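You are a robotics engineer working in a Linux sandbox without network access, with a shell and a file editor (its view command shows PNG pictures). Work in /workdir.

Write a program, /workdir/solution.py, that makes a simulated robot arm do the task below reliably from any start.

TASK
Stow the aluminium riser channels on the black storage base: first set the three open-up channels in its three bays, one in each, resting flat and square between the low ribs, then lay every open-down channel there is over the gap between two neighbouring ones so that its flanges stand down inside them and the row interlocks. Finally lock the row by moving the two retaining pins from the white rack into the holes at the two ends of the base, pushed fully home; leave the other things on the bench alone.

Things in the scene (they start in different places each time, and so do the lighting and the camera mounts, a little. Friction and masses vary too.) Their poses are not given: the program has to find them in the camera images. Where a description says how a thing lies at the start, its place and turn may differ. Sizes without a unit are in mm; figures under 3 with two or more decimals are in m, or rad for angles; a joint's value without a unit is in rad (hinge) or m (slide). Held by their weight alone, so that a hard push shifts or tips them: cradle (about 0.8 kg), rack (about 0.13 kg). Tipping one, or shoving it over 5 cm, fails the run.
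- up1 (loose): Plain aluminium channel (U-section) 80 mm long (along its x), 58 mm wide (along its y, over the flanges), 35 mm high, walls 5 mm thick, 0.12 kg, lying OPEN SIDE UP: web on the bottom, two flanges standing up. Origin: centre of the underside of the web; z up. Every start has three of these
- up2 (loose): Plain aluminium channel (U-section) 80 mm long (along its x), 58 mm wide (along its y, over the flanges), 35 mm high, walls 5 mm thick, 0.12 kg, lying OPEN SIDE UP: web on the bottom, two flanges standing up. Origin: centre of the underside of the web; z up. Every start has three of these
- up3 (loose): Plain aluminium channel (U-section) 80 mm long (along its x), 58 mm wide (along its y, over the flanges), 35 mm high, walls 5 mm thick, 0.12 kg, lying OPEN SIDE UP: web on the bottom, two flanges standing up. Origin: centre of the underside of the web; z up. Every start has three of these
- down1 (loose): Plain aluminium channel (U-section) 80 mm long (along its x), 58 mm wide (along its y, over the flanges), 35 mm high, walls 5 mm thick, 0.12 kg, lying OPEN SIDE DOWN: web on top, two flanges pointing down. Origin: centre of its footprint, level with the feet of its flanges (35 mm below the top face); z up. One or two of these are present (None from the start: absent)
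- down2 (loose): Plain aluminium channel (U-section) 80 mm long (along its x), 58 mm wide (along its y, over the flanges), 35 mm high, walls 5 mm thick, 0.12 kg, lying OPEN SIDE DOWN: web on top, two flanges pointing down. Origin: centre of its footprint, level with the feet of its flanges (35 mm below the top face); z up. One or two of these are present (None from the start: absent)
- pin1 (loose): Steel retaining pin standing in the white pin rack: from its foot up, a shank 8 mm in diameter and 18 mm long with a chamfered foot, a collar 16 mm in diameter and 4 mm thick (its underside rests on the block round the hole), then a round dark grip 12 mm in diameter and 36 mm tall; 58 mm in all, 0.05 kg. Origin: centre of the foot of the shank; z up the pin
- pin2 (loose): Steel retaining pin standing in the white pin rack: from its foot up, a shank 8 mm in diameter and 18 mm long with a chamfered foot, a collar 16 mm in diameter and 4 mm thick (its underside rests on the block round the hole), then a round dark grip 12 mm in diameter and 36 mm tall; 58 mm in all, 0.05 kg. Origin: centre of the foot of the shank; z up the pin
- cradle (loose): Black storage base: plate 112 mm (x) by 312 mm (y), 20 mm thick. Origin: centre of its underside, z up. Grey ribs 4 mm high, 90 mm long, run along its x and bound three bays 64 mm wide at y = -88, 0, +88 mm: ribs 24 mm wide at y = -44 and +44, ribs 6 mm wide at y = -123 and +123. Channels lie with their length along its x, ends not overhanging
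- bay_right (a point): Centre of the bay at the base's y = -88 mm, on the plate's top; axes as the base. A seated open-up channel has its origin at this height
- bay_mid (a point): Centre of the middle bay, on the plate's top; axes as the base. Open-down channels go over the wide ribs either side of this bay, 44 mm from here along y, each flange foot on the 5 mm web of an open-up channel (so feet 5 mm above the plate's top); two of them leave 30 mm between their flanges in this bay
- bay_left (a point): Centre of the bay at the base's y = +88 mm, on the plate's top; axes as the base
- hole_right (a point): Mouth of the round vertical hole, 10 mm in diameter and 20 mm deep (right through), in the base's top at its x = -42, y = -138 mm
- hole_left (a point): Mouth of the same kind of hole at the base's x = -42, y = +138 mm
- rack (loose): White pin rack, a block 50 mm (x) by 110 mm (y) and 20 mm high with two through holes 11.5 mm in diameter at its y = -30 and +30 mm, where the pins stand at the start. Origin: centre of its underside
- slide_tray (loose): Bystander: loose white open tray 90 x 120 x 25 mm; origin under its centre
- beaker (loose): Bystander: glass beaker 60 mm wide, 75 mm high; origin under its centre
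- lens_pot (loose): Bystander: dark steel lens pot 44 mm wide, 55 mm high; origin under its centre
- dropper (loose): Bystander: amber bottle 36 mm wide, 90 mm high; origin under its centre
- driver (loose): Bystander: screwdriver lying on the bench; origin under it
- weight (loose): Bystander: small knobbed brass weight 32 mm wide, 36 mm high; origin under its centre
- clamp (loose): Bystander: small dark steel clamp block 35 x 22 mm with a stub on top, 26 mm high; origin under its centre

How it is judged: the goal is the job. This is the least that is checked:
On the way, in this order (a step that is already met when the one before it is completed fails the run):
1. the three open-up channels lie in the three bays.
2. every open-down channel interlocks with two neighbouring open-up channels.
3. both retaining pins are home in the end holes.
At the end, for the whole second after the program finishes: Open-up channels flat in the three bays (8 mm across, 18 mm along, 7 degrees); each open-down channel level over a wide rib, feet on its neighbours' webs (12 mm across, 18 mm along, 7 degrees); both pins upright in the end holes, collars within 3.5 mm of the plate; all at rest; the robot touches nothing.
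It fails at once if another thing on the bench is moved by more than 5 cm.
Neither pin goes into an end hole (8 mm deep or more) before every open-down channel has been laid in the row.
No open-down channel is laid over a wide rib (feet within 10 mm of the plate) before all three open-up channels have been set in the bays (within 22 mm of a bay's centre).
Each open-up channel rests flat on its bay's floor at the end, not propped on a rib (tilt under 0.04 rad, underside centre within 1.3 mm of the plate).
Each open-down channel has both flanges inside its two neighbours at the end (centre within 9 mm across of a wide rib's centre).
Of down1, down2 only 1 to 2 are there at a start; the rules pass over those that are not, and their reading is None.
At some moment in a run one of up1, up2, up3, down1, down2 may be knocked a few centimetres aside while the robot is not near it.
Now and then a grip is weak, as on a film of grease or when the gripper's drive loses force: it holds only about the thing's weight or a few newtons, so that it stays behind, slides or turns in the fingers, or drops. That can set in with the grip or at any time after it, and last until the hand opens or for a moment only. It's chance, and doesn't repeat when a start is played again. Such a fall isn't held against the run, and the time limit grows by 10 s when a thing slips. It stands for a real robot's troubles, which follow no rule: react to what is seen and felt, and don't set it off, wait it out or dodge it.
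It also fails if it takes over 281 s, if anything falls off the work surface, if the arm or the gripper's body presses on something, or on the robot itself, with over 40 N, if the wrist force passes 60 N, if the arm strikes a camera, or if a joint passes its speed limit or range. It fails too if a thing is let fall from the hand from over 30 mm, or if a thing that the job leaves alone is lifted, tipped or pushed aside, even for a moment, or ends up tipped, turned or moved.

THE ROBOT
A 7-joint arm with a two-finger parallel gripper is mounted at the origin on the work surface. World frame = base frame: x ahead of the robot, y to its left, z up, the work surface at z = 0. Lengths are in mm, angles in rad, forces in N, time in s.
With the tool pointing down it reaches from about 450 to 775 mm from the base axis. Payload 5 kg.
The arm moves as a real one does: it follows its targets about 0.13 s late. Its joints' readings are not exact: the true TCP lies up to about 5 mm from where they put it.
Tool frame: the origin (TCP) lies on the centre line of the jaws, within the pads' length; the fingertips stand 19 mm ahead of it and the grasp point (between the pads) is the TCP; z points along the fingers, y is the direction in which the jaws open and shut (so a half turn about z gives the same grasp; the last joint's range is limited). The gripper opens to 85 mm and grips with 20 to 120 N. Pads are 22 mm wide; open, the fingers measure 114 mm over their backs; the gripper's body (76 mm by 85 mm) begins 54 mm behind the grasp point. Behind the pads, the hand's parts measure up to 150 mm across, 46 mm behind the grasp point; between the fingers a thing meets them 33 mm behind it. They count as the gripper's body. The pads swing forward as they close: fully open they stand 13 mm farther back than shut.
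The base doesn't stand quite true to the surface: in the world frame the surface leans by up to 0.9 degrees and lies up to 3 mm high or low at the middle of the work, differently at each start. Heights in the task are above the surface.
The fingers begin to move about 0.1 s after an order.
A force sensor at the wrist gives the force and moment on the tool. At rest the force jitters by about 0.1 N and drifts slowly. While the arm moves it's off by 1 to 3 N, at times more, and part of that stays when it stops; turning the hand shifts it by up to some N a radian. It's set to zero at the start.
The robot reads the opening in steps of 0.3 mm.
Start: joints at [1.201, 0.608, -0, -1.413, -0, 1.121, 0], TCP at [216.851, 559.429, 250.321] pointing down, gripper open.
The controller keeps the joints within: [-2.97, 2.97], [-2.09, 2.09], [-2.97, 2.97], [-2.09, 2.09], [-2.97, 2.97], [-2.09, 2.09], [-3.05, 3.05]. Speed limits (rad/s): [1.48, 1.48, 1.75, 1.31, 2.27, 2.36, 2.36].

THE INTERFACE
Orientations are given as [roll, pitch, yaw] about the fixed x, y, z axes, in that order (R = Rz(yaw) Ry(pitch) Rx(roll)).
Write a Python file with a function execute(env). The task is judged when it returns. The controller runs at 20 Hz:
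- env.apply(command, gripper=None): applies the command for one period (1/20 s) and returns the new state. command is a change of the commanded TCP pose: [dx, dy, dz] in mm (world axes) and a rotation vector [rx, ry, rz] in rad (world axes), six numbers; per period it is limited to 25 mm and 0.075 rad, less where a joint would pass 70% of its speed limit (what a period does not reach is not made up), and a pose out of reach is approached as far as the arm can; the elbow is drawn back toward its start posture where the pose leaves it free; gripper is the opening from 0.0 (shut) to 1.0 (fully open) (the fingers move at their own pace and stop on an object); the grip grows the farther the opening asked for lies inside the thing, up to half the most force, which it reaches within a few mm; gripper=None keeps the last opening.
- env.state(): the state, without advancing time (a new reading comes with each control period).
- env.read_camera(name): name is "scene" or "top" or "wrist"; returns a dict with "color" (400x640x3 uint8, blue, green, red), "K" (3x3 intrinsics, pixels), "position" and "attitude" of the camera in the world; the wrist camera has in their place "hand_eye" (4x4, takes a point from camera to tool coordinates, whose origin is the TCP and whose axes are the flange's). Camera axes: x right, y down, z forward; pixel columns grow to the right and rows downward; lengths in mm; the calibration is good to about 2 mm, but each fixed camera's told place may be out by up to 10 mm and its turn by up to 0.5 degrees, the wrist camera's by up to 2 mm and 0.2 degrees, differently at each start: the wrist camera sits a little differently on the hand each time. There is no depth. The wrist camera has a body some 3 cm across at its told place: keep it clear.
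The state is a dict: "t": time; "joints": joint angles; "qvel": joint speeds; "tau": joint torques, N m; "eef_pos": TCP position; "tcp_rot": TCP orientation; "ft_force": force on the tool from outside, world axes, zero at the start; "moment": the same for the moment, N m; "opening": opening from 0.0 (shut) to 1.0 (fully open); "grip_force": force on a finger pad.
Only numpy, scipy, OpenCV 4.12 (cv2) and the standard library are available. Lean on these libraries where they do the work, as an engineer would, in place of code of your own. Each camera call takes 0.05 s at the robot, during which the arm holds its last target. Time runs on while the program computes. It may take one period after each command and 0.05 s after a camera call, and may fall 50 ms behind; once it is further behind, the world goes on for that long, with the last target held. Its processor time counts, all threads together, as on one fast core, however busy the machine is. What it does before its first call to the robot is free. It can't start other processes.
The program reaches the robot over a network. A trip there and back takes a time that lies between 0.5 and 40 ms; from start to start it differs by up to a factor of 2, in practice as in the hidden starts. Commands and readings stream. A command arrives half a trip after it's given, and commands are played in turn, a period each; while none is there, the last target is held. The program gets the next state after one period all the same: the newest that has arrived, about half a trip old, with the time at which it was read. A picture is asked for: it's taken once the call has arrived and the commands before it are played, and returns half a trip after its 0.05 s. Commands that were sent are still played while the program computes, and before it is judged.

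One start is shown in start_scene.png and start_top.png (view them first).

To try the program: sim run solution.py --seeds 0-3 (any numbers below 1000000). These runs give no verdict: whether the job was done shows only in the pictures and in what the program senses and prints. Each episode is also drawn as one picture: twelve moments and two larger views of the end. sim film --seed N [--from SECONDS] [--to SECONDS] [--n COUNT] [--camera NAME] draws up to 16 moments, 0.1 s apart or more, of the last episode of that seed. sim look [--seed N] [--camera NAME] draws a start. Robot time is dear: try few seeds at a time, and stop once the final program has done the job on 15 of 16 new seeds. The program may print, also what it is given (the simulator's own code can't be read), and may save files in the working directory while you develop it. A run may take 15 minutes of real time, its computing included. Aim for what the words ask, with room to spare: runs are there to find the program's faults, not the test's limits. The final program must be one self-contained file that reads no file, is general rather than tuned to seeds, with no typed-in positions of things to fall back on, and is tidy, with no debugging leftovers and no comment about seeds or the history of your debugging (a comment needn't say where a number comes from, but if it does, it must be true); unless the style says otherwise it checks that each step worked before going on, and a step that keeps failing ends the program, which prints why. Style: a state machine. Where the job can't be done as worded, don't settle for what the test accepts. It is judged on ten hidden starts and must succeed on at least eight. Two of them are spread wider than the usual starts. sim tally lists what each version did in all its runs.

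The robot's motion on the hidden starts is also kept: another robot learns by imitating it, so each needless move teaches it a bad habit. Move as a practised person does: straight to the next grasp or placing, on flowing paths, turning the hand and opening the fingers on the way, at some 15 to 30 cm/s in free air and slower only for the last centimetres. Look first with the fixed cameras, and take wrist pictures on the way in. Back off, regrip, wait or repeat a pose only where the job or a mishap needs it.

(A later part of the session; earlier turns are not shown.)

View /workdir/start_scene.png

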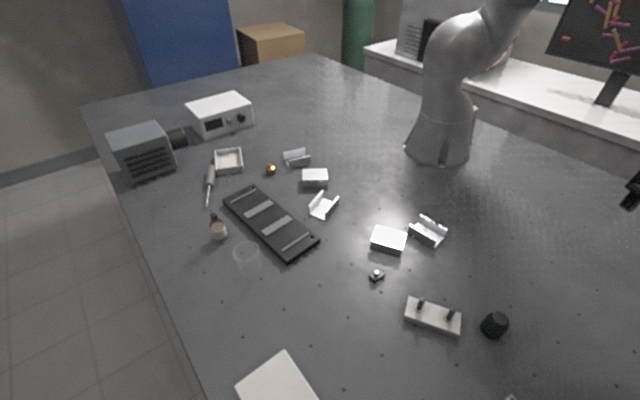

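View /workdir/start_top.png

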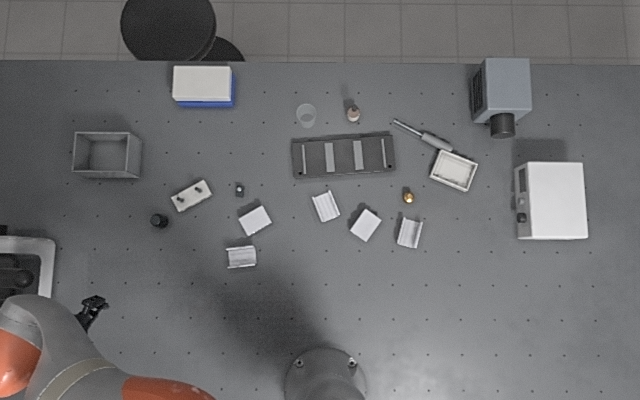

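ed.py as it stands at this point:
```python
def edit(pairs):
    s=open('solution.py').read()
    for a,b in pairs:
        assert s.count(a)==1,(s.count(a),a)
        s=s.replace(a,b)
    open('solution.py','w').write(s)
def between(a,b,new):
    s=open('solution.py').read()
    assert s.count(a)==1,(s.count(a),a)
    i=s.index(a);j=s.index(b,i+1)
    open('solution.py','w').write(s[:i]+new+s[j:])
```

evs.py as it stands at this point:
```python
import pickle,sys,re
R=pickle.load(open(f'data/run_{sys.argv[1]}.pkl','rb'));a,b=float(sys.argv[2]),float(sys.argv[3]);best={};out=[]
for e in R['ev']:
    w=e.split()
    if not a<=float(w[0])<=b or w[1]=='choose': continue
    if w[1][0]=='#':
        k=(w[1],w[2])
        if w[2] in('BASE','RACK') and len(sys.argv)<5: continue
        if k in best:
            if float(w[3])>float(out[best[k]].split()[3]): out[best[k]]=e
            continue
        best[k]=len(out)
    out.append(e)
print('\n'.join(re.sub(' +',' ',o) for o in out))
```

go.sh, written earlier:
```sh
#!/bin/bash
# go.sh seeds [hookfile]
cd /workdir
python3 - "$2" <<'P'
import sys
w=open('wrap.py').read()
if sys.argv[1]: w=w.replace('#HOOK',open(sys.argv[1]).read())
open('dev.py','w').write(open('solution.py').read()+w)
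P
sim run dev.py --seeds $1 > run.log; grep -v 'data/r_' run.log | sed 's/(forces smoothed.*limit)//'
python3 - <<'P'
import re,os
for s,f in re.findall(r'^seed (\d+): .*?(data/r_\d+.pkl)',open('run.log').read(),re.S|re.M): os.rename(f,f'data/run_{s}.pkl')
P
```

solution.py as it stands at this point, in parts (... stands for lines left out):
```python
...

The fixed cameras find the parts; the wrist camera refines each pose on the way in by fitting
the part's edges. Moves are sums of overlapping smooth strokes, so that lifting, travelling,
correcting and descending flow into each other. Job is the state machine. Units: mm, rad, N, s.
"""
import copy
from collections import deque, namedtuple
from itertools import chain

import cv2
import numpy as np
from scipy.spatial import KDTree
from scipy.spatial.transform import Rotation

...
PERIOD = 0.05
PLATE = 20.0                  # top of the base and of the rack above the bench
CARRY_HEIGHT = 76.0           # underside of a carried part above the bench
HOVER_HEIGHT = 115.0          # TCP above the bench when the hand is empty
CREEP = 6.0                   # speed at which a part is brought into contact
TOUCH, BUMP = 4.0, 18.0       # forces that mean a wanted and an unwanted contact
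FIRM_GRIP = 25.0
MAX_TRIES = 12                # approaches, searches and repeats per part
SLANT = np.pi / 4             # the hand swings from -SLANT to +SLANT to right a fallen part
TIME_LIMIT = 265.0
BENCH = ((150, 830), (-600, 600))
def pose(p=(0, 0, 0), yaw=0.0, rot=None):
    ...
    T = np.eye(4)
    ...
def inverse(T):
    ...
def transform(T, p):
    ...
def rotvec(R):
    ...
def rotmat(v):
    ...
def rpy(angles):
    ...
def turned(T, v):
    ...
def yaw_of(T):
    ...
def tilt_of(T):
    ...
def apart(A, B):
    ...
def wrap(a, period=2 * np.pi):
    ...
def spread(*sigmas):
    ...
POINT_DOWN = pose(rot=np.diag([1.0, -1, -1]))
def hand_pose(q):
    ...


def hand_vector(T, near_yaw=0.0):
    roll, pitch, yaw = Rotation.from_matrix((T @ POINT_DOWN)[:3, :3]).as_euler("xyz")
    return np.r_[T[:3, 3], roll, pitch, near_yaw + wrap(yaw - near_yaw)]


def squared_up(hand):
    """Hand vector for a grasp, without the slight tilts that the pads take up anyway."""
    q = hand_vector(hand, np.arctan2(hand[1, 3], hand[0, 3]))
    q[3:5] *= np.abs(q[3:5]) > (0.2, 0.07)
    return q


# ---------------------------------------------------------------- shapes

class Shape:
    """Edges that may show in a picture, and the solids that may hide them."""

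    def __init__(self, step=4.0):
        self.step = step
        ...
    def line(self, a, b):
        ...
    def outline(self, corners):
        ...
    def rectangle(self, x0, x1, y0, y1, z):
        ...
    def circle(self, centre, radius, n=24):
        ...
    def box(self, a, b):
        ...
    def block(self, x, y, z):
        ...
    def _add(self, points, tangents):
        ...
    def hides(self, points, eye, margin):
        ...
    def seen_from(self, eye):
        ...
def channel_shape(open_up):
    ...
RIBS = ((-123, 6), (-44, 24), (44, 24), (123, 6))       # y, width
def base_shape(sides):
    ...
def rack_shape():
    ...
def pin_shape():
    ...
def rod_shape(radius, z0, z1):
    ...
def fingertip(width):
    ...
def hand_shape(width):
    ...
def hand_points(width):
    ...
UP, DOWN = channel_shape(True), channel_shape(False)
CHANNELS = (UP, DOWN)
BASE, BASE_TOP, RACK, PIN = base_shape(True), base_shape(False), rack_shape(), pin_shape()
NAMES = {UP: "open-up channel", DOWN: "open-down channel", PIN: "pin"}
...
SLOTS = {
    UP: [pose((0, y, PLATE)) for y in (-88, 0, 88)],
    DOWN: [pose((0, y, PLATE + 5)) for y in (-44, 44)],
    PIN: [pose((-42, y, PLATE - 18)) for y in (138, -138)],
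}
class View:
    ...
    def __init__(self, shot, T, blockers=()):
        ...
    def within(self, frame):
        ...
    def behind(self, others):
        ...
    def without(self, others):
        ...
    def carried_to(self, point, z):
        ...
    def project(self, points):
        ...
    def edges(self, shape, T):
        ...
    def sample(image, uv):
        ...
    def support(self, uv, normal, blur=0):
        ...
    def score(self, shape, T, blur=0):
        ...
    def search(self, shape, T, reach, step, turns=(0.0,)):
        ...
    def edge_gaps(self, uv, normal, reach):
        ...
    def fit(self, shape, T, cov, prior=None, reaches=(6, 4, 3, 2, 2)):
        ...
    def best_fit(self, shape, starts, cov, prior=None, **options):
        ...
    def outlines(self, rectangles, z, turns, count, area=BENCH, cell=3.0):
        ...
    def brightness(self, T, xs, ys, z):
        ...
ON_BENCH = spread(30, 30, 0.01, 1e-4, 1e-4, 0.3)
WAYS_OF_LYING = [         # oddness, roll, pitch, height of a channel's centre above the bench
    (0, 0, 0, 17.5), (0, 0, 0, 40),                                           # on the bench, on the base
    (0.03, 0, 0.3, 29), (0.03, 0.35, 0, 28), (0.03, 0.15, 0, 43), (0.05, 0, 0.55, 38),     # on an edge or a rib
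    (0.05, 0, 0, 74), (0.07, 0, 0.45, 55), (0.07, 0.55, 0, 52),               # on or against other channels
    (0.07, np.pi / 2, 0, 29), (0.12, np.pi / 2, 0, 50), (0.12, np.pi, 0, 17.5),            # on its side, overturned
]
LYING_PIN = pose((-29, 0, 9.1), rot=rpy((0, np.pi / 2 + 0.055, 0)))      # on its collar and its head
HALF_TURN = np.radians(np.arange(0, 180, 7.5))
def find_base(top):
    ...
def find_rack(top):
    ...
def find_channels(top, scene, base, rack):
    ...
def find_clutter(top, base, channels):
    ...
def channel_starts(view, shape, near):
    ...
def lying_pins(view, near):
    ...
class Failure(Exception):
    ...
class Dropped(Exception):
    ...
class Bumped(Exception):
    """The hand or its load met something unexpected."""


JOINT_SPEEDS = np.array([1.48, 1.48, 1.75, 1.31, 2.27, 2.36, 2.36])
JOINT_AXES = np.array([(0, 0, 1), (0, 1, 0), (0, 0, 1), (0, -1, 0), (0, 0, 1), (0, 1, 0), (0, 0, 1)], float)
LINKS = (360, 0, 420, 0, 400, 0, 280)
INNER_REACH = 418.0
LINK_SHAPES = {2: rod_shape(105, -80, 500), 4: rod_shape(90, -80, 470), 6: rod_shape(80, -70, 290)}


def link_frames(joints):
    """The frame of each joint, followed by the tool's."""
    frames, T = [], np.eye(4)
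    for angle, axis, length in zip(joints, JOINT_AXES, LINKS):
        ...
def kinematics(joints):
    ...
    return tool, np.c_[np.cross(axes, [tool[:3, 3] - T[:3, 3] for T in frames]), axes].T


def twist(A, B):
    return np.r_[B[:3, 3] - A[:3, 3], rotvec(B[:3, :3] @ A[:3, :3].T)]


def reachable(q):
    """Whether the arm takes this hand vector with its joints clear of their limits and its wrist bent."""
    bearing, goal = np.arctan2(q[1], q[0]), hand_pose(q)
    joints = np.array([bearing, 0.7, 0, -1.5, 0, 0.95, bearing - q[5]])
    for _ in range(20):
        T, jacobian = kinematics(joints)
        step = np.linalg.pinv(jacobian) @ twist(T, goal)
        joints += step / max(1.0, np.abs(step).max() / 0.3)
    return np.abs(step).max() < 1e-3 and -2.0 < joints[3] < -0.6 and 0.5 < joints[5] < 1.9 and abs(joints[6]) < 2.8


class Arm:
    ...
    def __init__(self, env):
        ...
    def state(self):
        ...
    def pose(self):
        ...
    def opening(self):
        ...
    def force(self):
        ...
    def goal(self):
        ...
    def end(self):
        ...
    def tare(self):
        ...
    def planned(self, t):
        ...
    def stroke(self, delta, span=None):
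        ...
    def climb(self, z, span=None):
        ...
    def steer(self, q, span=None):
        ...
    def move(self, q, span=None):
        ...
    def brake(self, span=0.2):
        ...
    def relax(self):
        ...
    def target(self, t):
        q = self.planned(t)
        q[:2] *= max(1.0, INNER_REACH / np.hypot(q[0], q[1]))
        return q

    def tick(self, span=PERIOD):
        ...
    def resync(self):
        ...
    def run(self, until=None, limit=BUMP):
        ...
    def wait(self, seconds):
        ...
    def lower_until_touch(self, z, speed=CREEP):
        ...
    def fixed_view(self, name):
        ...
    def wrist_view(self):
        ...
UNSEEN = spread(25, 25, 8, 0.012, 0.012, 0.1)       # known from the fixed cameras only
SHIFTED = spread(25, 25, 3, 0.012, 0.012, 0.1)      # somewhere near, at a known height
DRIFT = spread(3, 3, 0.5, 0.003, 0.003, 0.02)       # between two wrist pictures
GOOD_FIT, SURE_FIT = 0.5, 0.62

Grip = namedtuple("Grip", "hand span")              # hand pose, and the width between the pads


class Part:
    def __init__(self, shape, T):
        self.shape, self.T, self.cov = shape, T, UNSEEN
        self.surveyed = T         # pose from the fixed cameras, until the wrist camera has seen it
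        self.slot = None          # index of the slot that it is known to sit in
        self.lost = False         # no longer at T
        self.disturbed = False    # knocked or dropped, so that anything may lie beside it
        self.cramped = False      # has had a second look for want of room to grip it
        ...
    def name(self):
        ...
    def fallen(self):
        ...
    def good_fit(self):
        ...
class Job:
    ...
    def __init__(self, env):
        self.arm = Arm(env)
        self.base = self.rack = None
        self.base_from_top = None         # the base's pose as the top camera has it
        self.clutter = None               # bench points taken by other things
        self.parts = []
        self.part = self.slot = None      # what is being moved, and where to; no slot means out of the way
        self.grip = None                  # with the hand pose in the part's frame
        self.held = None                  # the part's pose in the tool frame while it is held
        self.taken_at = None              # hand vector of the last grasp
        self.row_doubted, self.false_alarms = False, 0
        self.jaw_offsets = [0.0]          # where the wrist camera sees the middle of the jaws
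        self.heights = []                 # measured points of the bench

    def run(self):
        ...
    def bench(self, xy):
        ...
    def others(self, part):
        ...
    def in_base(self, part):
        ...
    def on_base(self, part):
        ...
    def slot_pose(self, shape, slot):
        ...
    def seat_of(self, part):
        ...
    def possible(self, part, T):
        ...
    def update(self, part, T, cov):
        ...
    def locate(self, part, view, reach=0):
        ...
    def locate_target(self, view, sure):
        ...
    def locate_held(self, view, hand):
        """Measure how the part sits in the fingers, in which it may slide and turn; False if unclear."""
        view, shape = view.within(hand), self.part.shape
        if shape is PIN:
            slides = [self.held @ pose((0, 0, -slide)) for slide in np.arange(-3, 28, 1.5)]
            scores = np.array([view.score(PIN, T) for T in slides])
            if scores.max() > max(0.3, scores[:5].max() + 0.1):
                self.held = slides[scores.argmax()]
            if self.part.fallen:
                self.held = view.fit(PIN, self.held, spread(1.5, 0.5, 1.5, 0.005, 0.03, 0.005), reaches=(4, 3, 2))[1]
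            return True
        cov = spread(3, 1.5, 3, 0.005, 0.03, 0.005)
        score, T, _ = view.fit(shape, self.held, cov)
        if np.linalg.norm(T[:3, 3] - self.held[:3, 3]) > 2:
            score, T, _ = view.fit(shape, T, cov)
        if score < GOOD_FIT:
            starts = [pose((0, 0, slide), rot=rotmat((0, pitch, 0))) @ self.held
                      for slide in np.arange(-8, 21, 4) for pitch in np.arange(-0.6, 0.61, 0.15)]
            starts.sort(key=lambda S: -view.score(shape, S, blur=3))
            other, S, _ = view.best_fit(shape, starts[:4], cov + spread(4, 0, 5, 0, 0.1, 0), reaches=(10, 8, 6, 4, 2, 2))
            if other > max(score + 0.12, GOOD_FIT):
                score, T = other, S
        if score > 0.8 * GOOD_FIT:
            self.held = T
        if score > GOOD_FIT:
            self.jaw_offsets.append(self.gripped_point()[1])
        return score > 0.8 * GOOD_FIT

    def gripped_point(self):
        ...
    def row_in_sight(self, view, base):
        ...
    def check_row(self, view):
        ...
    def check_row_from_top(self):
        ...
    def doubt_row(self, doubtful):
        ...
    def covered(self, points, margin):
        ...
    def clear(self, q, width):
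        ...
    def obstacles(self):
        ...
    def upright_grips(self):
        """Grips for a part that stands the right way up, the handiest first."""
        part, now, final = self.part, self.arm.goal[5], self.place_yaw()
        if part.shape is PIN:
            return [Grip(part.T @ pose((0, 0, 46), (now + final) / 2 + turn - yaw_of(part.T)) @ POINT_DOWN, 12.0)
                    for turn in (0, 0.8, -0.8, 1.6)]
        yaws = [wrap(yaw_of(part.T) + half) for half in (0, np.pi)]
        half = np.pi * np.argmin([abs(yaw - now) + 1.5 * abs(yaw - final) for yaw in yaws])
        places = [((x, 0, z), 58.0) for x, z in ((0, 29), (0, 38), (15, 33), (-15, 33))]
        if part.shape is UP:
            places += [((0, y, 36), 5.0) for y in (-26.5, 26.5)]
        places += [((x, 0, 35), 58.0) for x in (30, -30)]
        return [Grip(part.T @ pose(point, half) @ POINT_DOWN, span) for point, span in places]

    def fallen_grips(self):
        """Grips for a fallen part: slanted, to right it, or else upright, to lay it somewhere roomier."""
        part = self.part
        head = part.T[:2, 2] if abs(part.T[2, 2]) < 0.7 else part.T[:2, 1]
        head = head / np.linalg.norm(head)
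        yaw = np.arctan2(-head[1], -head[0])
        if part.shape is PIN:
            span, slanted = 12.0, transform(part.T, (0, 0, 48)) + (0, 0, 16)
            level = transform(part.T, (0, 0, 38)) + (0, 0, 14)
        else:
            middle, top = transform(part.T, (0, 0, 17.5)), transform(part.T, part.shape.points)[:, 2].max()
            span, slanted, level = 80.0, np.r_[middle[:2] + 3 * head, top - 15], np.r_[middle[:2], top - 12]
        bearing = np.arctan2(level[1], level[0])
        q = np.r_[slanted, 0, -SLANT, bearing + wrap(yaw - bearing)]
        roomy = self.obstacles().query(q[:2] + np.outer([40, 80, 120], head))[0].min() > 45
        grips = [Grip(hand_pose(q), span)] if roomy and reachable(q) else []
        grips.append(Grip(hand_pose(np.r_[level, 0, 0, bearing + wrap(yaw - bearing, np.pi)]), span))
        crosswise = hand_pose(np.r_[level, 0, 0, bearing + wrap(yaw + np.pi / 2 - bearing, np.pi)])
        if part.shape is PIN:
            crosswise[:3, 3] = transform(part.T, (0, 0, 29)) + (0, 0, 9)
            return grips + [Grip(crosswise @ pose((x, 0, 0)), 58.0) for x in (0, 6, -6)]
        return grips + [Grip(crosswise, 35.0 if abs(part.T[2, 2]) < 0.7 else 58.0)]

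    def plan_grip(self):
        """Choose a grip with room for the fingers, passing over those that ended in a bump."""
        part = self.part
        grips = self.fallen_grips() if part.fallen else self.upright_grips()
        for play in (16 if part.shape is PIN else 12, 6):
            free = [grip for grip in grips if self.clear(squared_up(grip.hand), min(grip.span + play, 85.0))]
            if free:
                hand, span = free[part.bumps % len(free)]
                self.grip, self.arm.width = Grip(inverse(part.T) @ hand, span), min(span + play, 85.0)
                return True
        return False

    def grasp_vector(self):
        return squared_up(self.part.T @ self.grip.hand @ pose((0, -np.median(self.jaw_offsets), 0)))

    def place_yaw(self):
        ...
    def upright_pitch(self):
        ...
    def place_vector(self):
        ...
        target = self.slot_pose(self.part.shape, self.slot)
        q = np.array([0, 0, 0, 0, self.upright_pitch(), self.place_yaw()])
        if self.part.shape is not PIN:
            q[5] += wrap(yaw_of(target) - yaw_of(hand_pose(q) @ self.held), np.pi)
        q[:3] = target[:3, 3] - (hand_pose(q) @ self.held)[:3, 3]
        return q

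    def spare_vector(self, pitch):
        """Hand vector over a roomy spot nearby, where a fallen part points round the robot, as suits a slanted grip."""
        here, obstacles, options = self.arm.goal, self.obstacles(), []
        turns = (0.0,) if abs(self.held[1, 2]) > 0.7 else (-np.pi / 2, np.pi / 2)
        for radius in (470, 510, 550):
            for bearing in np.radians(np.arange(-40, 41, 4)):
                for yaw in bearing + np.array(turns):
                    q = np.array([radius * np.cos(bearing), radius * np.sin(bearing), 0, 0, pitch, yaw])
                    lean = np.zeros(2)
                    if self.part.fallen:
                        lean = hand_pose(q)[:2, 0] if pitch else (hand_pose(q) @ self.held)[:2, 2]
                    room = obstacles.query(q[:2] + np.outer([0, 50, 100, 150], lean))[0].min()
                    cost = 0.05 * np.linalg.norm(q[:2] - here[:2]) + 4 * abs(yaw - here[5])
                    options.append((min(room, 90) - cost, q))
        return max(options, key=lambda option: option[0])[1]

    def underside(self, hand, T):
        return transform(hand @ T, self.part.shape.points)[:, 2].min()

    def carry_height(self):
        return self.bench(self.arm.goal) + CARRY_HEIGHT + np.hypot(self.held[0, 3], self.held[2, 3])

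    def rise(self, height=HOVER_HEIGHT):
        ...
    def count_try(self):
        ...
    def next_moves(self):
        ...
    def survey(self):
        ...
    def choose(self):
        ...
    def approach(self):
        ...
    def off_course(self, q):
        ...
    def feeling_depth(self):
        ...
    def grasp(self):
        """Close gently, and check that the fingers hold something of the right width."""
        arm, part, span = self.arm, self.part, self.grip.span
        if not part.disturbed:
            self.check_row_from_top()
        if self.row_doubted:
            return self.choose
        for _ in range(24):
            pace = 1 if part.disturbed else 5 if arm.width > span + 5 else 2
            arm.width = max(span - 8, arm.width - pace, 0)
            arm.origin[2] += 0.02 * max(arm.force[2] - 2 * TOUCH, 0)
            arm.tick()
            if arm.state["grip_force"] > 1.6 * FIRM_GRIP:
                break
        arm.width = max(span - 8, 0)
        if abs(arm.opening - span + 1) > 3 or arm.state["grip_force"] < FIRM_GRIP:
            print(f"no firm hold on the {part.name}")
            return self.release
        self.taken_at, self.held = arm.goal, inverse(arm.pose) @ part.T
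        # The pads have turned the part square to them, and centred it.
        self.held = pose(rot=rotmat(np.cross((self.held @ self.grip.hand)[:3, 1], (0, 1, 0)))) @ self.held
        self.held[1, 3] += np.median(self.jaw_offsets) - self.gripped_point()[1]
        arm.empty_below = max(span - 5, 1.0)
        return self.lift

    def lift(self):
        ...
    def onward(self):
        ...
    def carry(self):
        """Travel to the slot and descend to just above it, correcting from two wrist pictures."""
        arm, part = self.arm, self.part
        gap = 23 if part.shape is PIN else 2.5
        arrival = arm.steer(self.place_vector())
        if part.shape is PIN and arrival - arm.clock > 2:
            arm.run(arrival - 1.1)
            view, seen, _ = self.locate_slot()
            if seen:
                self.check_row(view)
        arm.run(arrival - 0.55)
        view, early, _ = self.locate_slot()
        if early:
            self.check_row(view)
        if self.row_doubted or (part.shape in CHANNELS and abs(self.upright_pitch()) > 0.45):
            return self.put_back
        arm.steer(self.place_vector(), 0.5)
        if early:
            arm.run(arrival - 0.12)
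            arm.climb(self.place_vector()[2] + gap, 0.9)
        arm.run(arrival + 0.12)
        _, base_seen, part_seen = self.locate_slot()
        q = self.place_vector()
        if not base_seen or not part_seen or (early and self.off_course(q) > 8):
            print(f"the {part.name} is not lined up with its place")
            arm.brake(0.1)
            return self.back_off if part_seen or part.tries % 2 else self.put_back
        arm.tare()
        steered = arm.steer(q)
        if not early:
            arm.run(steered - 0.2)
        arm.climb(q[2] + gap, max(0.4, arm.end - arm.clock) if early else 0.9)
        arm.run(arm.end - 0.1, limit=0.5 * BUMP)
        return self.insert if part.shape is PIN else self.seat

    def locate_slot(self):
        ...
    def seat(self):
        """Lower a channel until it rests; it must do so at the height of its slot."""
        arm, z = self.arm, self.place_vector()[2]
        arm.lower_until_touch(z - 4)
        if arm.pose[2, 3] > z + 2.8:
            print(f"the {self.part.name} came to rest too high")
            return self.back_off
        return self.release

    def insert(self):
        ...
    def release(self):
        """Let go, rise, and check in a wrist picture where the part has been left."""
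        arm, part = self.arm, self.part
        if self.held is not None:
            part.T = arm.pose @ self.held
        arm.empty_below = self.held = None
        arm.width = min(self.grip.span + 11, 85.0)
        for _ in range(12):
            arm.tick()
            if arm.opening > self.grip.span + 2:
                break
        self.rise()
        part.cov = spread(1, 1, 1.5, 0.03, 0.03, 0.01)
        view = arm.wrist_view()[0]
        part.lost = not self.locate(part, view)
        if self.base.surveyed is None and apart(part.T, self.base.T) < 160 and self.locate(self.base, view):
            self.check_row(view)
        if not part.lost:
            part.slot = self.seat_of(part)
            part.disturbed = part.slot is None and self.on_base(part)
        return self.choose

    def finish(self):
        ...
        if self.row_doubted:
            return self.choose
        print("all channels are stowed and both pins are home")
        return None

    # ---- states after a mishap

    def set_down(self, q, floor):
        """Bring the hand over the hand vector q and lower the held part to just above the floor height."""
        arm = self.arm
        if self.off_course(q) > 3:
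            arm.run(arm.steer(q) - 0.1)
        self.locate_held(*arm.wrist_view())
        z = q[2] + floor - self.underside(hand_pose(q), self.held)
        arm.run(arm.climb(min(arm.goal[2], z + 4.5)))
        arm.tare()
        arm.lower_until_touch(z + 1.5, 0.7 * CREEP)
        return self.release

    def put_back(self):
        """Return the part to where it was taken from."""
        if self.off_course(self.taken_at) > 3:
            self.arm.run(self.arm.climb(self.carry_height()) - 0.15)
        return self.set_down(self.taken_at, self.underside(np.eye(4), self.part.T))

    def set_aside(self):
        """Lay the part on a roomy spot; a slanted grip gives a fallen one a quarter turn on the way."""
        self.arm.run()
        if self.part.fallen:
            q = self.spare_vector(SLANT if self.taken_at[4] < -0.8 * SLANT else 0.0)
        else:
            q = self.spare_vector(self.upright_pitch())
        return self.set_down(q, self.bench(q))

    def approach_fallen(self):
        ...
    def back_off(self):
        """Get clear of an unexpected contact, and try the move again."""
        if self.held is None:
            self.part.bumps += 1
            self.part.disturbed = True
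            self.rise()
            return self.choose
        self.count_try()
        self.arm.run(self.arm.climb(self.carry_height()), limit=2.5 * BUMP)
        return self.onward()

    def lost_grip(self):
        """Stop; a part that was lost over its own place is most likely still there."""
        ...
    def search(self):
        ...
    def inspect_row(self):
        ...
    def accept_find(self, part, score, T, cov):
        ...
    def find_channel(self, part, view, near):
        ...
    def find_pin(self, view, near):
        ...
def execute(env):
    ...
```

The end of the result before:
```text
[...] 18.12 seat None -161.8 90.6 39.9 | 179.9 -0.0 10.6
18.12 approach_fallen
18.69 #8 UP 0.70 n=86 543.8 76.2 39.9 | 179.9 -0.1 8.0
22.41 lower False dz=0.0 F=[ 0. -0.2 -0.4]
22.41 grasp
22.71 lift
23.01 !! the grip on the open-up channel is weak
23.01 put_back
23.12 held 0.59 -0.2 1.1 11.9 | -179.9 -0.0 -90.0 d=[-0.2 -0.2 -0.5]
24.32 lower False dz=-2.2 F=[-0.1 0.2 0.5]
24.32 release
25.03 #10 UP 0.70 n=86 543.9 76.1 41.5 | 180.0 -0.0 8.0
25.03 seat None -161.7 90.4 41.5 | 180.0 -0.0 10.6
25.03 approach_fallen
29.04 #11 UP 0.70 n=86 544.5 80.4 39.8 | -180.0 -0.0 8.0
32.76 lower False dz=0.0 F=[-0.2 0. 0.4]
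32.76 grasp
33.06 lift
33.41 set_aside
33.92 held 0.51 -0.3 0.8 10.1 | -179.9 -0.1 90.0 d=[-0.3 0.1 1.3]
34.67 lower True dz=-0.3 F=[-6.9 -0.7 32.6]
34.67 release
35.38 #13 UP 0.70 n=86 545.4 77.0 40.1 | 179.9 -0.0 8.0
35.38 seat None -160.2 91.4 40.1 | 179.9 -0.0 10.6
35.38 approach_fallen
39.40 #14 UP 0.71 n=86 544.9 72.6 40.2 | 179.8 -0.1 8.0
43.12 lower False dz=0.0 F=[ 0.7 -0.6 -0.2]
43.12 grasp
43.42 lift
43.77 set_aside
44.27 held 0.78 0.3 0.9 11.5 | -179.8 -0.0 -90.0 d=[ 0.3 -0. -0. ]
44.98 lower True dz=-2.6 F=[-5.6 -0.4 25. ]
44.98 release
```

```bash
cd /workdir; python3 - <<'E'
from solution import *
import pickle
for r in (470,550,650):
  print(r,[int(reachable(np.array([r,0,40,0,-SLANT,y]))) for y in np.radians(np.arange(-165,181,15))])
R=pickle.load(open('data/run_16.pkl','rb'));s=R['shots'][0]['shot'];top=View(s,pose(s['position'],rot=rpy(s['attitude'])))
W=R['shots'][2]['world'];c=find_clutter(top,W[0][1],[T for n,T in W if n in('UP','DOWN')])
im=cv2.resize(s['color'],None,fx=2,fy=2)
for u in top.project(np.c_[c,np.full(len(c),15)]): cv2.circle(im,tuple((u*2).astype(int)),1,(0,0,255),-1)
cv2.imwrite('m1.png',im[100:700,200:1100])
E
```

View /workdir/m1.png

```text
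470 [1, 1, 1, 1, 1, 1, 1, 0, 0, 0, 0, 0, 0, 0, 0, 0, 1, 1, 1, 1, 1, 1, 1, 1]
550 [1, 1, 1, 1, 1, 1, 1, 1, 1, 0, 0, 0, 0, 0, 1, 1, 1, 1, 1, 1, 1, 1, 1, 1]
650 [0, 0, 0, 1, 1, 1, 1, 1, 1, 0, 0, 0, 0, 0, 1, 1, 1, 1, 1, 1, 0, 0, 0, 0]
```

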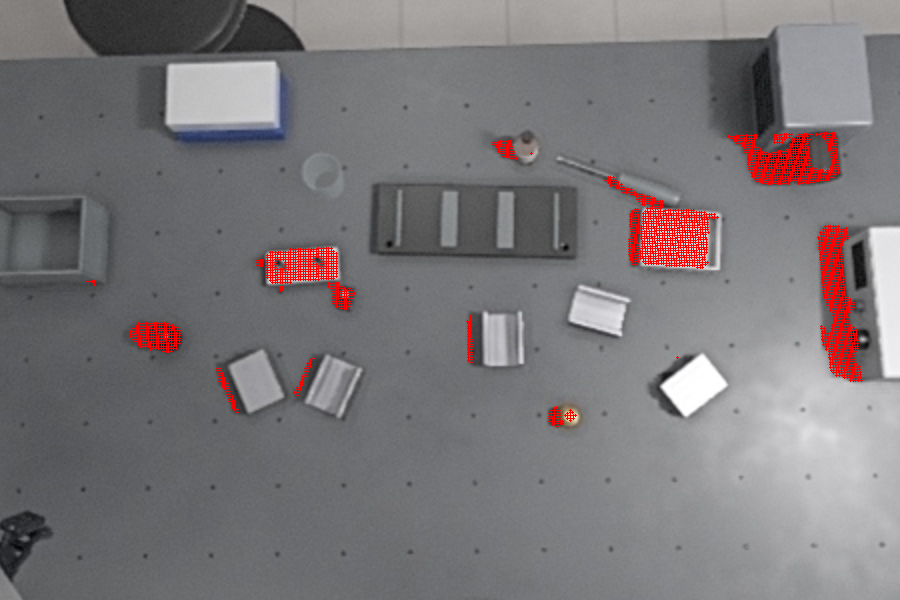

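```bash
cd /workdir; python3 - <<'E'
from ed import *
between("    def fallen_grips(self","    def plan_grip",'''    def fallen_grips(self):
        """Grips for a fallen part: slanted, to right it, or else upright, to lay it somewhere roomier."""
        part, head = self.part, head_of(self.part.T)
        bearing = np.arctan2(part.T[1, 3], part.T[0, 3])
        yaw = np.arctan2(-head[1], -head[0]) - bearing
        if part.shape is PIN:
            span, slanted = 12.0, transform(part.T, (0, 0, 48)) + (0, 0, 16)
            level = transform(part.T, (0, 0, 38)) + (0, 0, 14)
            crosswise = [(transform(part.T, (0, 0, 29)) + (0, 0, 9) + x * np.r_[-head[1], head[0], 0], 58.0)
                         for x in (0, 6, -6)]
        else:
            middle, top = transform(part.T, (0, 0, 17.5)), transform(part.T, part.shape.points)[:, 2].max()
            span, slanted, level = 80.0, np.r_[middle[:2] + 3 * head, top - 15], np.r_[middle[:2], top - 12]
            crosswise = [(level, 35.0 if abs(part.T[2, 2]) < 0.7 else 58.0)]
        q = np.r_[slanted, 0, -SLANT, bearing + wrap(yaw)]
        grips = [Grip(hand_pose(q), span)] if room(self.obstacles(), q[:2], head) > 42 and reachable(q) else []
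        grips.append(Grip(hand_pose(np.r_[level, 0, 0, bearing + wrap(yaw, np.pi)]), span))
        across = bearing + wrap(yaw + np.pi / 2, np.pi)
        return grips + [Grip(hand_pose(np.r_[point, 0, 0, across]), width) for point, width in crosswise]

''')
between("    def spare_vector(self","    def underside",'''    def spare_vector(self, pitch):
        """Hand vector over a roomy spot nearby, where a fallen part points round the robot, as suits a slanted grip."""
        here, obstacles, options = self.arm.goal, self.obstacles(), []
        crosswise = abs(head_of(hand_pose((0, 0, 0, 0, here[4], 0)) @ self.held)[1]) > 0.7 and self.part.fallen
        turns = (0, np.pi) if crosswise else (-np.pi / 2, np.pi / 2)
        for radius, bearing, turn in product((470, 510, 550), np.radians(np.arange(-44, 45, 4)), turns):
            q = np.array([radius * np.cos(bearing), radius * np.sin(bearing), 0, 0, pitch, bearing + turn])
            hand = hand_pose(q)
            leans = [hand[:2, 0] * (pitch > 0.5), head_of(hand @ self.held) * (tilt_of(hand @ self.held) > 0.7)]
            cost = 0.03 * np.linalg.norm(q[:2] - here[:2]) + 3 * abs(q[5] - here[5])
            if abs(turn) < 2:
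                options.append((min(80, *(room(obstacles, q[:2], lean) for lean in leans)) - cost, q))
        return max(options, key=lambda option: option[0])[1]

''')
edit([("turns = (0, np.pi) if crosswise","turns = (0.0,) if crosswise"),
("""            if abs(turn) < 2:
                options.append(""","""            options.append("""),
("from itertools import chain","from itertools import chain, product"),
("class Part:\n",'''def head_of(T):
    """The level direction in which a fallen part's top points, or to which an overturned one is rolled."""
    head = T[:2, 2] if abs(T[2, 2]) < 0.7 else T[:2, 1]
    return head / np.linalg.norm(head)


def room(obstacles, xy, lean):
    """Free distance round a hand that leans from this point along a level direction."""
    return obstacles.query(xy + np.outer([30, 70, 110, 150], lean))[0].min()


class Part:
'''),
("self.set_down(q, self.bench(q))","self.set_down(q, self.bench(q) + 2.5)"),
])
E
./go.sh 16-17 hook3.py; python3 evs.py 16 0 40 | head -70
```

```text
seed 16: ran (150.33 s, 5.33 s of it while the program computed)
  peaks : {'wrist_N': 54.26, 'joint_speed': 0.7}
  printed:
    102.3 unexpected contact while handling the open-down channel
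    108.1 unexpected contact while handling the open-down channel
    130.3 the grip on the open-down channel is weak
    130.4 the open-down channel slipped out of the fingers
    148.8 stopped: the open-down channel is still not in its place after 12 tries
seed 17: ran (94.56 s, 5.85 s of it while the program computed)
  peaks : {'wrist_N': 36.35, 'joint_speed': 0.69}
  printed:
    64.7 unexpected contact while handling the open-up channel
    68.0 unexpected contact while handling the open-up channel
    71.6 unexpected contact while handling the open-up channel
    79.2 the open-up channel is not lined up with its place
    81.5 the open-up channel came to rest too high
    83.4 the open-up channel came to rest too high
    85.3 the open-up channel came to rest too high
    87.2 the open-up channel came to rest too high
    89.2 the open-up channel came to rest too high
    91.2 the open-up channel came to rest too high
    93.1 the open-up channel came to rest too high
    93.1 stopped: the open-up channel is still not in its place after 12 tries
seed 16 drawn, picture: /workdir/pics/film_54_16.png
seed 17 drawn, picture: /workdir/pics/film_54_17.png
2 run
0.00 survey
0.00 approach_fallen
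3.52 #2 UP 0.66 n=86 458.1 331.1 38.9 | 180.0 0.0 24.5
7.17 lower False dz=0.0 F=[0.4 0.7 0. ]
7.17 grasp
7.47 lift
7.88 set_aside
11.38 #3 UP 0.53 n=49 2.4 -0.7 -17.0 | -19.9 -0.0 90.0
11.38 held 0.48 -0.1 0.9 10.6 | 179.9 0.0 -90.0 d=[-0.1 -0.9 0.9]
12.68 lower False dz=-1.8 F=[-0.6 -0.5 0.9]
12.68 release
13.40 #4 UP 0.73 n=86 338.7 326.9 39.7 | 180.0 -0.0 -136.0
13.40 seat None -378.2 331.6 39.7 | 180.0 -0.0 -133.4
13.40 approach_fallen
15.11 #5 UP 0.66 n=86 337.6 326.5 35.9 | 179.9 -0.1 -136.0
18.81 lower False dz=0.0 F=[-0.7 -0.1 0. ]
18.81 grasp
19.11 lift
19.51 set_aside
22.02 held 0.56 13.1 0.7 7.6 | 134.3 -0.0 -90.0 d=[ 0.7 -0.7 0.7]
23.27 lower True dz=3.8 F=[0.7 0. 4.6]
23.27 release
23.93 #7 UP 0.53 n=86 431.6 341.7 34.3 | 89.3 0.1 -140.0
23.93 seat None -286.0 350.6 34.3 | 89.3 0.1 -137.4
23.93 approach_fallen
25.15 #8 UP 0.64 n=86 430.3 343.7 32.8 | 89.5 0.1 -139.7
28.85 lower False dz=0.0 F=[ 0. 0.4 -0.2]
28.85 grasp
29.15 lift
29.50 set_aside
30.41 held 0.53 17.0 0.8 -20.2 | 90.1 0.1 -90.0 d=[-0.7 -0.5 2. ]
31.66 lower False dz=17.7 F=[0.8 0.3 1.4]
31.66 release
32.27 #10 UP 0.66 n=86 350.2 314.6 34.2 | 90.0 0.1 -136.0
32.27 seat None -366.1 319.9 34.2 | 90.0 0.1 -133.4
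32.27 approach_fallen
33.83 #11 UP 0.73 n=106 349.0 314.5 30.3 | 89.9 0.0 -135.9
37.53 lower False dz=0.0 F=[ 0.7 0. -0.4]
37.53 grasp
37.83 lift
38.18 set_aside
```

```bash
cd /workdir; python3 evs.py 16 38 112 | grep -v "held\|grasp\|lift\|release\|lower False" | head -70; echo; python3 evs.py 17 45 84 | grep -v "grasp\|lift\|release\|lower False"
```

```text
38.18 set_aside
44.15 lower True dz=-14.0 F=[-0.3 0.9 5.4]
44.91 #13 UP 0.66 n=110 349.1 314.4 4.4 | 0.0 -0.1 44.3
44.91 seat None -367.2 319.6 4.4 | 0.0 -0.1 46.9
44.91 approach
46.52 #14 UP 0.83 n=136 349.2 313.9 4.6 | -0.0 -0.1 44.1
47.18 #15 UP 0.79 n=120 348.6 314.1 4.5 | 0.0 -0.2 44.4
48.43 carry
51.70 seat
52.35 lower True dz=0.2 F=[-2.3 -0.1 8.9]
52.96 #18 UP 0.71 n=131 707.9 79.6 26.2 | -0.0 -0.1 -2.3
52.96 seat 2 0.1 87.6 20.5 | -0.5 0.3 0.3
52.96 approach
54.21 #19 UP 0.69 n=97 448.2 216.4 4.6 | -0.0 -0.0 155.9
54.89 #20 UP 0.76 n=120 448.2 216.6 4.4 | -0.1 0.0 155.9
55.52 #21 UP 0.55 n=156 702.8 67.5 20.5 | -0.5 0.3 -3.9
56.28 carry
57.64 #22 UP 0.86 n=99 708.2 79.7 26.5 | 0.0 -0.1 -2.3
58.88 seat
59.42 lower True dz=0.7 F=[-2.4 0.6 8.8]
60.03 #24 UP 0.77 n=107 708.3 79.1 26.9 | -0.2 -0.1 -2.2
60.03 seat 1 -0.0 -0.4 20.5 | 0.2 -0.6 -179.8
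60.03 approach
61.23 #25 UP 0.69 n=122 556.7 -193.2 8.6 | -0.0 0.2 72.9
61.98 #26 UP 0.85 n=120 557.0 -194.4 8.2 | -0.0 0.3 73.1
62.59 #27 UP 0.54 n=156 702.4 66.2 20.5 | -0.5 0.3 -3.0
63.40 carry
64.51 #28 UP 0.75 n=74 704.0 -8.8 25.6 | -0.2 -0.1 177.6
65.84 seat
66.29 lower True dz=1.4 F=[-2.4 0.6 8.3]
66.90 #30 UP 0.71 n=130 700.6 -96.7 27.5 | 0.0 0.2 -2.3
66.90 seat 0 0.1 -88.3 21.2 | -0.1 0.7 0.1
66.90 approach_fallen
69.80 #31 DOWN 0.67 n=124 517.5 -47.6 39.6 | -179.8 -0.1 -0.2
73.50 #32 UP 0.58 n=156 694.2 -109.0 21.2 | -0.1 0.7 -3.6
74.33 set_aside
79.30 #34 DOWN 0.35 n=124 389.9 264.5 37.9 | 90.4 0.5 32.8
79.30 search
80.72 #35 DOWN 0.82 n=100 391.1 262.6 31.8 | 89.5 -0.2 33.9
80.72 seat None -323.9 258.0 27.8 | 89.8 0.3 36.2
80.72 approach_fallen
85.19 #36 DOWN 0.62 n=86 389.4 266.9 32.7 | 89.9 -0.1 34.0
89.74 set_aside
95.77 #38 DOWN 0.71 n=86 348.3 312.3 34.6 | 90.4 0.5 -136.6
95.77 seat None -368.6 305.9 31.0 | 90.1 0.0 -134.3
95.77 approach_fallen
100.38 #39 DOWN 0.71 n=110 344.0 314.6 30.6 | 90.3 0.3 -136.7
102.28 lower True dz=0.0 F=[-0.2 3.9 14.5]
102.28 !! unexpected contact while handling the open-down channel
102.28 back_off
102.63 approach_fallen
103.84 #40 DOWN 0.83 n=101 352.9 321.8 31.9 | 90.1 0.2 -138.8
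108.09 !! unexpected contact while handling the open-down channel
108.09 back_off
108.64 set_aside
110.82 #42 DOWN 0.66 n=104 352.5 313.7 34.7 | 90.1 -0.1 -136.1
110.82 seat None -364.5 307.5 31.0 | 89.8 -0.5 -133.8
110.82 approach_fallen
111.33 #43 DOWN 0.80 n=104 352.3 314.5 32.7 | 90.2 -0.1 -136.1

46.11 #13 UP 0.86 n=143 406.7 -372.2 1.0 | 0.2 0.0 136.4
46.78 #14 UP 0.83 n=120 407.0 -371.7 0.6 | 0.2 0.1 136.5
48.60 carry
50.41 held 0.69 0.1 0.8 -31.1 | -0.0 0.5 180.0 d=[ 0. -0.3 0.9]
51.18 held 0.75 -0.0 0.8 -31.2 | -0.0 0.5 179.9 d=[-0.1 -0. 0.1]
51.70 seat
52.55 lower True dz=-1.0 F=[-1.8 -0.8 7.6]
53.21 #17 UP 0.78 n=132 668.9 -29.7 25.4 | -0.3 0.6 178.5
53.21 seat 0 0.6 -88.0 19.7 | -0.1 0.3 -179.5
53.21 approach
54.58 #18 UP 0.78 n=114 409.2 177.3 6.0 | -0.2 -0.2 134.2
55.19 #19 UP 0.84 n=118 408.5 177.5 5.2 | -0.2 -0.2 134.2
55.79 #20 UP 0.67 n=132 654.2 -24.5 19.7 | -0.1 0.3 179.3
56.54 carry
57.55 held 0.71 -0.2 0.7 -30.4 | -0.0 0.1 -180.0 d=[-0.2 0.1 0.2]
58.35 held 0.66 -0.3 0.7 -30.7 | -0.0 -0.1 -180.0 d=[-0.1 -0. 0.4]
58.85 seat
59.50 lower True dz=0.3 F=[-1.4 0.2 7.6]
60.11 #23 UP 0.76 n=132 673.8 147.1 28.1 | -0.5 -0.2 178.2
60.11 seat 2 -0.4 88.8 20.5 | -0.1 -0.6 -179.7
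60.11 approach
62.26 #24 UP 0.55 n=81 310.4 -225.5 1.3 | -0.0 0.0 165.3
62.26 approach
62.56 #25 UP 0.76 n=109 309.5 -226.6 0.8 | 0.2 0.1 165.5
63.16 #26 UP 0.79 n=139 310.0 -226.2 1.0 | 0.1 0.2 165.1
64.66 lower True dz=0.0 F=[0.3 0.6 4.7]
64.66 !! unexpected contact while handling the open-up channel
64.66 back_off
65.06 approach
65.17 #27 UP 0.81 n=139 310.0 -226.0 1.6 | 0.1 0.2 165.2
65.67 #28 UP 0.81 n=139 310.2 -226.2 1.0 | 0.1 0.3 165.1
67.97 lower True dz=0.0 F=[ 0.5 2.5 14.6]
67.97 !! unexpected contact while handling the open-up channel
67.97 back_off
68.37 approach
68.47 #29 UP 0.81 n=139 310.4 -226.1 2.3 | 0.2 0.3 165.1
69.12 #30 UP 0.79 n=139 310.4 -226.2 1.1 | 0.0 0.3 165.0
71.58 lower True dz=0.0 F=[-0.7 2.8 24.1]
71.58 !! unexpected contact while handling the open-up channel
71.58 back_off
71.97 approach
72.08 #31 UP 0.80 n=131 310.7 -225.9 2.5 | -0.0 0.4 165.1
72.48 #32 UP 0.81 n=139 310.5 -225.9 0.9 | 0.1 0.3 165.2
76.28 carry
78.34 #33 UP 0.82 n=126 670.1 -28.7 24.9 | -0.1 0.9 178.8
78.34 held 0.50 -33.7 0.7 -35.5 | -0.0 0.5 180.0 d=[-0.5 0.1 1.2]
79.17 #34 UP 0.53 n=43 -42.6 0.7 42.2 | 180.0 18.2 -180.0
79.17 held 0.53 -42.6 -0.7 -42.2 | -0.0 -18.2 180.0 d=[-8.9 1.4 6.7]
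79.17 !! the open-up channel is not lined up with its place
79.17 back_off
79.73 carry
79.84 #35 UP 0.66 n=99 668.7 -29.8 25.0 | -0.3 1.2 178.7
79.84 held 0.48 -42.4 -0.8 -42.0 | -0.0 -18.3 179.9 d=[ 0.2 0.1 -0.2]
80.81 #36 UP 0.51 n=44 -42.1 -0.2 42.5 | -180.0 17.4 -179.9
80.81 held 0.50 -41.8 0.1 -41.5 | 0.0 -18.1 179.9 d=[ 0.6 -0.9 -0.6]
81.38 seat
81.53 lower True dz=5.0 F=[ 1.2 -0.3 6.3]
81.53 !! the open-up channel came to rest too high
81.53 back_off
82.12 carry
82.22 held 0.51 -41.7 0.1 -41.4 | 0.0 -17.9 179.9 d=[ 0.1 -0.1 -0. ]
82.22 #37 UP 0.64 n=77 688.5 133.7 27.1 | -0.5 -0.1 178.3
82.76 held 0.52 -41.6 0.1 -41.5 | 0.0 -17.7 179.9 d=[0.1 0. 0. ]
83.28 seat
83.43 lower True dz=4.9 F=[ 1.7 -0.8 6. ]
83.43 !! the open-up channel came to rest too high
83.43 back_off
```

```bash
cd /workdir; python3 - <<'E'
import pickle,numpy as np
np.set_printoptions(suppress=True,precision=1,linewidth=160)
R=pickle.load(open('data/run_16.pkl','rb'))
for k in R['ticks']:
    s=k[2]
    if 107.3<s['t']<108.3 or 102.1<s['t']<102.4: print('%.2f'%s['t'],k[4],round(k[1]*85),s['eef_pos'],np.degrees(k[3][3:]),s['ft_force'],round(s['opening']*85,1),round(s['grip_force']))
from ed import *
edit([
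("INNER_REACH = 418.0\n","SHOULDER = np.array([0.0, 0.0, LINKS[0]])\nINNER_REACH = 416.0           # least distance from shoulder to wrist, set by the elbow's range\n"),
("""        q[:2] *= max(1.0, INNER_REACH / np.hypot(q[0], q[1]))
""","""        wrist = wrist_of(q) - SHOULDER
        q[:2] += wrist[:2] * max(0.0, INNER_REACH / np.linalg.norm(wrist) - 1)
"""),
("def reachable(q):",'''def wrist_of(q):
    return transform(hand_pose(q), (0, 0, -LINKS[-1]))


def grasp_posture(hand):
    """Hand vector for a grasp: without the slight tilts that the pads take up, but leaning out if too near the robot."""
    q = hand_vector(hand, np.arctan2(hand[1, 3], hand[0, 3]))
    q[3:5] *= np.abs(q[3:5]) > (0.2, 0.07)
    for _ in range(40):
        wrist = wrist_of(q)[:2]
        if np.linalg.norm(wrist) > INNER_REACH:
            break
        ahead, left, _ = pose(yaw=-q[5])[:3, :2] @ wrist / np.linalg.norm(wrist)
        q[3:5] += 0.01 * np.array([-0.3 * left, ahead]) / np.hypot(0.3 * left, ahead)
    return q


def reachable(q):'''),
("squared_up(self.part.T","grasp_posture(self.part.T"),("squared_up(grip.hand)","grasp_posture(grip.hand)"),
("if abs(arm.opening - span + 1) > 3 or","if not span - 4 < arm.opening < span + 5 or"),
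("""        if score < GOOD_FIT:
            starts""","""        if score < 0.9 * GOOD_FIT:
            starts"""),
("max(score + 0.12, GOOD_FIT)","max(score + 0.15, GOOD_FIT)"),
("""        places += [((x, 0, 35), 58.0) for x in (30, -30)]
""","""        places += [((x, 0, 35), 58.0) for x in (25, -25)]
"""),
("""        self.arm.run(self.arm.climb(self.carry_height()), limit=2.5 * BUMP)
        return self.onward()""","""        self.arm.run(self.arm.climb(self.carry_height()), limit=2.5 * BUMP)
        self.setbacks += 1
        if self.setbacks < 2:
            return self.onward()
        return self.put_back if self.part.shape is PIN else self.set_aside"""),
('"""Get clear of an unexpected contact, and try the move again."""','"""Get clear of an unexpected contact and try again; the second time, with a fresh grip."""'),
("return self.back_off if part_seen or part.tries % 2 else self.put_back","return self.back_off"),
("        self.taken_at, self.held = arm.goal, inverse(arm.pose) @ part.T\n","        self.taken_at, self.held, self.setbacks = arm.goal, inverse(arm.pose) @ part.T, 0\n"),
("        self.row_doubted, self.false","        self.setbacks = 0                 # failed attempts to place the part since that grasp\n        self.row_doubted, self.false"),
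("def set_down(self, q, floor):","def set_down(self, q, floor, doubt):"),
("to just above the floor height.","to just above the floor; the doubtful last stretch slowly."),
("z + 4.5)))","z + 1.5 + doubt)))"),
("self.part.T))\n\n    def set_aside","self.part.T), 3)\n\n    def set_aside"),
("self.bench(q) + 2.5)","self.bench(q) + 1.5, 7)"),
])
between("def squared_up(","# ---------------------------------------------------------------- shapes","")
E
python3 -c "
from solution import *
for r,y in((383,0),(383,1.57),(383,.8),(350,1.57),(350,3.1),(405,-1.3)):
    q=grasp_posture(hand_pose(np.array([r,0,29,0,0,y])));print(r,y,q[3:].round(2),wrist_of(q).round())"
```

```text
102.13 approach_fallen 85 [345.7 344.9  70.5] [  0.  -44.9 -46.5] [-1.4 -1.7  0.1] 85.1 0
102.18 approach_fallen 85 [344.7 343.9  70. ] [  0.  -44.9 -46.5] [-0.8 -0.6 -0.1] 85.1 0
102.23 approach_fallen 85 [344.1 343.4  69.4] [  0.  -44.9 -46.5] [-0.6  0.5  0.5] 85.1 1
102.28 approach_fallen 85 [344.  343.2  69. ] [  0.  -44.9 -46.5] [-0.2  3.7 14.7] 85.1 8
102.33 back_off 85 [344.2 343.2  68.7] [  0.  -44.9 -46.5] [-4.1  3.4 24.7] 85.1 13
102.38 back_off 85 [346.2 345.   68.8] [ -0.3 -44.9 -46.5] [-5.1 -3.5 16. ] 85.1 9
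107.34 approach_fallen 85 [341.5 335.1  53.6] [  0.    0.  -48.8] [-0.9  0.3 -0.2] 85.1 0
107.39 approach_fallen 85 [341.5 335.1  53. ] [  0.    0.  -48.8] [-0.7  0.5  0. ] 85.1 0
107.44 approach_fallen 85 [341.5 335.1  52.4] [  0.    0.  -48.8] [-0.8  0.5  0. ] 85.1 0
107.49 approach_fallen 85 [341.5 335.1  51.8] [  0.    0.  -48.8] [-0.9  0.5 -0.1] 85.1 0
107.54 approach_fallen 85 [341.5 335.1  51.2] [  0.    0.  -48.8] [-0.9  0.6  0.2] 85.1 0
107.59 grasp 84 [341.5 335.1  50.6] [  0.    0.  -48.8] [-1.1  0.4 -0.1] 85.1 0
107.64 grasp 83 [341.5 335.1  50.1] [  0.    0.  -48.8] [-0.9  0.2 -0.6] 85.1 0
107.69 grasp 82 [341.5 335.1  49.9] [  0.    0.  -48.8] [-0.6  0.2 -0.1] 84.0 0
107.74 grasp 81 [341.5 335.1  49.8] [  0.    0.  -48.8] [-0.8  0.3 -0.2] 83.1 0
107.79 grasp 80 [341.5 335.1  49.7] [  0.    0.  -48.8] [-0.8  0.2 -0. ] 82.2 0
107.84 grasp 79 [341.5 335.1  49.7] [  0.    0.  -48.8] [-0.9  0.1  0.2] 81.0 0
107.89 grasp 78 [341.5 335.1  49.7] [  0.    0.  -48.8] [-0.7  0.2 -0.1] 80.1 0
107.94 grasp 77 [341.5 335.1  49.7] [  0.    0.  -48.8] [-2.7 -1.5 11.5] 79.2 15
107.99 grasp 76 [341.5 335.1  49.7] [  0.    0.  -48.8] [-7.3 -6.  40.3] 78.6 40
108.04 grasp 75 [341.6 335.2  49.7] [  0.    0.  -48.8] [-9.5 -8.  57.1] 78.6 52
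108.09 lift 72 [341.6 335.2  49.8] [  0.    0.  -48.8] [-8.4 -7.  51.9] 78.3 53
108.14 back_off 72 [341.6 335.2  50.1] [  0.    0.  -48.8] [-5.7 -4.2 31.5] 78.3 61
108.19 back_off 72 [341.8 335.4  50.4] [ -0.2   0.  -48.7] [-2.6 -0.8  6.7] 78.0 69
108.24 back_off 72 [341.9 335.5  51.3] [ -0.2   0.  -48.7] [-1.6  0.9 -2. ] 77.7 72
108.29 back_off 72 [342.  335.6  53.7] [ -0.2   0.  -48.7] [-1.   0.2 -2.1] 77.7 72
383 0 [0.   0.12 0.  ] [417.   0. 307.]
383 1.57 [0.12 0.   1.57] [417.   0. 307.]
383 0.8 [0.04 0.13 0.8 ] [417.  19. 306.]
350 1.57 [0.24 0.   1.57] [417.   0. 301.]
350 3.1 [ 0.   -0.24  3.1 ] [417.  -2. 301.]
405 -1.3 [-0.04  0.03 -1.3 ] [417.  -7. 309.]
```

```bash
cd /workdir; python3 - <<'E'
from ed import *
edit([("""            arm.origin[2] += 0.02 * max(arm.force[2] - 2 * TOUCH, 0)
""","""            # The pads swing forward as they squeeze, so the hand gives way upward.
            swing = max(fingertip(span - 1.5) - fingertip(span), 0) * (arm.width < span + 1)
            arm.origin[2] += swing + 0.02 * max(arm.force[2] - 2 * TOUCH, 0)
"""),
("""            arm.tick()
            if arm.state["grip_force"] > 1.6 * FIRM_GRIP:
                break
""","""            arm.tick()
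            if arm.state["grip_force"] > 1.6 * FIRM_GRIP or arm.opening < span - 4:
                break
"""),
("swing = max(fingertip(span - 1.5) - fingertip(span), 0) * (arm.width < span + 1)","swing = max(fingertip(span - 1.5) - fingertip(span), 0) * (span - 7 < arm.width < span + 1)"),
])
E
./go.sh 17-22
```

```text
seed 17: ran (46.29 s, 2.77 s of it while the program computed)
  peaks : {'wrist_N': 16.02, 'joint_speed': 0.63}
  printed:
    44.8 all channels are stowed and both pins are home
seed 18: ran (53.04 s, 3.17 s of it while the program computed)
  peaks : {'wrist_N': 14.87, 'joint_speed': 0.63}
  printed:
    19.4 the grip on the open-up channel is weak
    51.5 all channels are stowed and both pins are home
seed 19: ran (56.58 s, 3.29 s of it while the program computed)
  peaks : {'wrist_N': 23.87, 'joint_speed': 0.65}
  printed:
    16.9 the grip on the open-up channel is weak
    20.7 the grip on the open-up channel is weak
    55.1 all channels are stowed and both pins are home
seed 20: ran (59.48 s, 3.02 s of it while the program computed)
  peaks : {'wrist_N': 13.15, 'joint_speed': 0.64}
  printed:
    32.7 the grip on the open-down channel is weak
    58.0 all channels are stowed and both pins are home
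seed 21: ran (70.72 s, 4.44 s of it while the program computed)
  peaks : {'wrist_N': 12.4, 'joint_speed': 0.65}
  printed:
    44.9 the row looks disturbed
    69.2 all channels are stowed and both pins are home
seed 22: ran (49.59 s, 2.44 s of it while the program computed)
  peaks : {'wrist_N': 15.9, 'joint_speed': 0.61}
  printed:
    48.1 all channels are stowed and both pins are home
seed 17 drawn, picture: /workdir/pics/film_60_17.png
seed 18 drawn, picture: /workdir/pics/film_60_18.png
seed 19 drawn, picture: /workdir/pics/film_60_19.png
seed 20 drawn, picture: /workdir/pics/film_60_20.png
seed 21 drawn, picture: /workdir/pics/film_60_21.png
seed 22 drawn, picture: /workdir/pics/film_60_22.png
6 run
```

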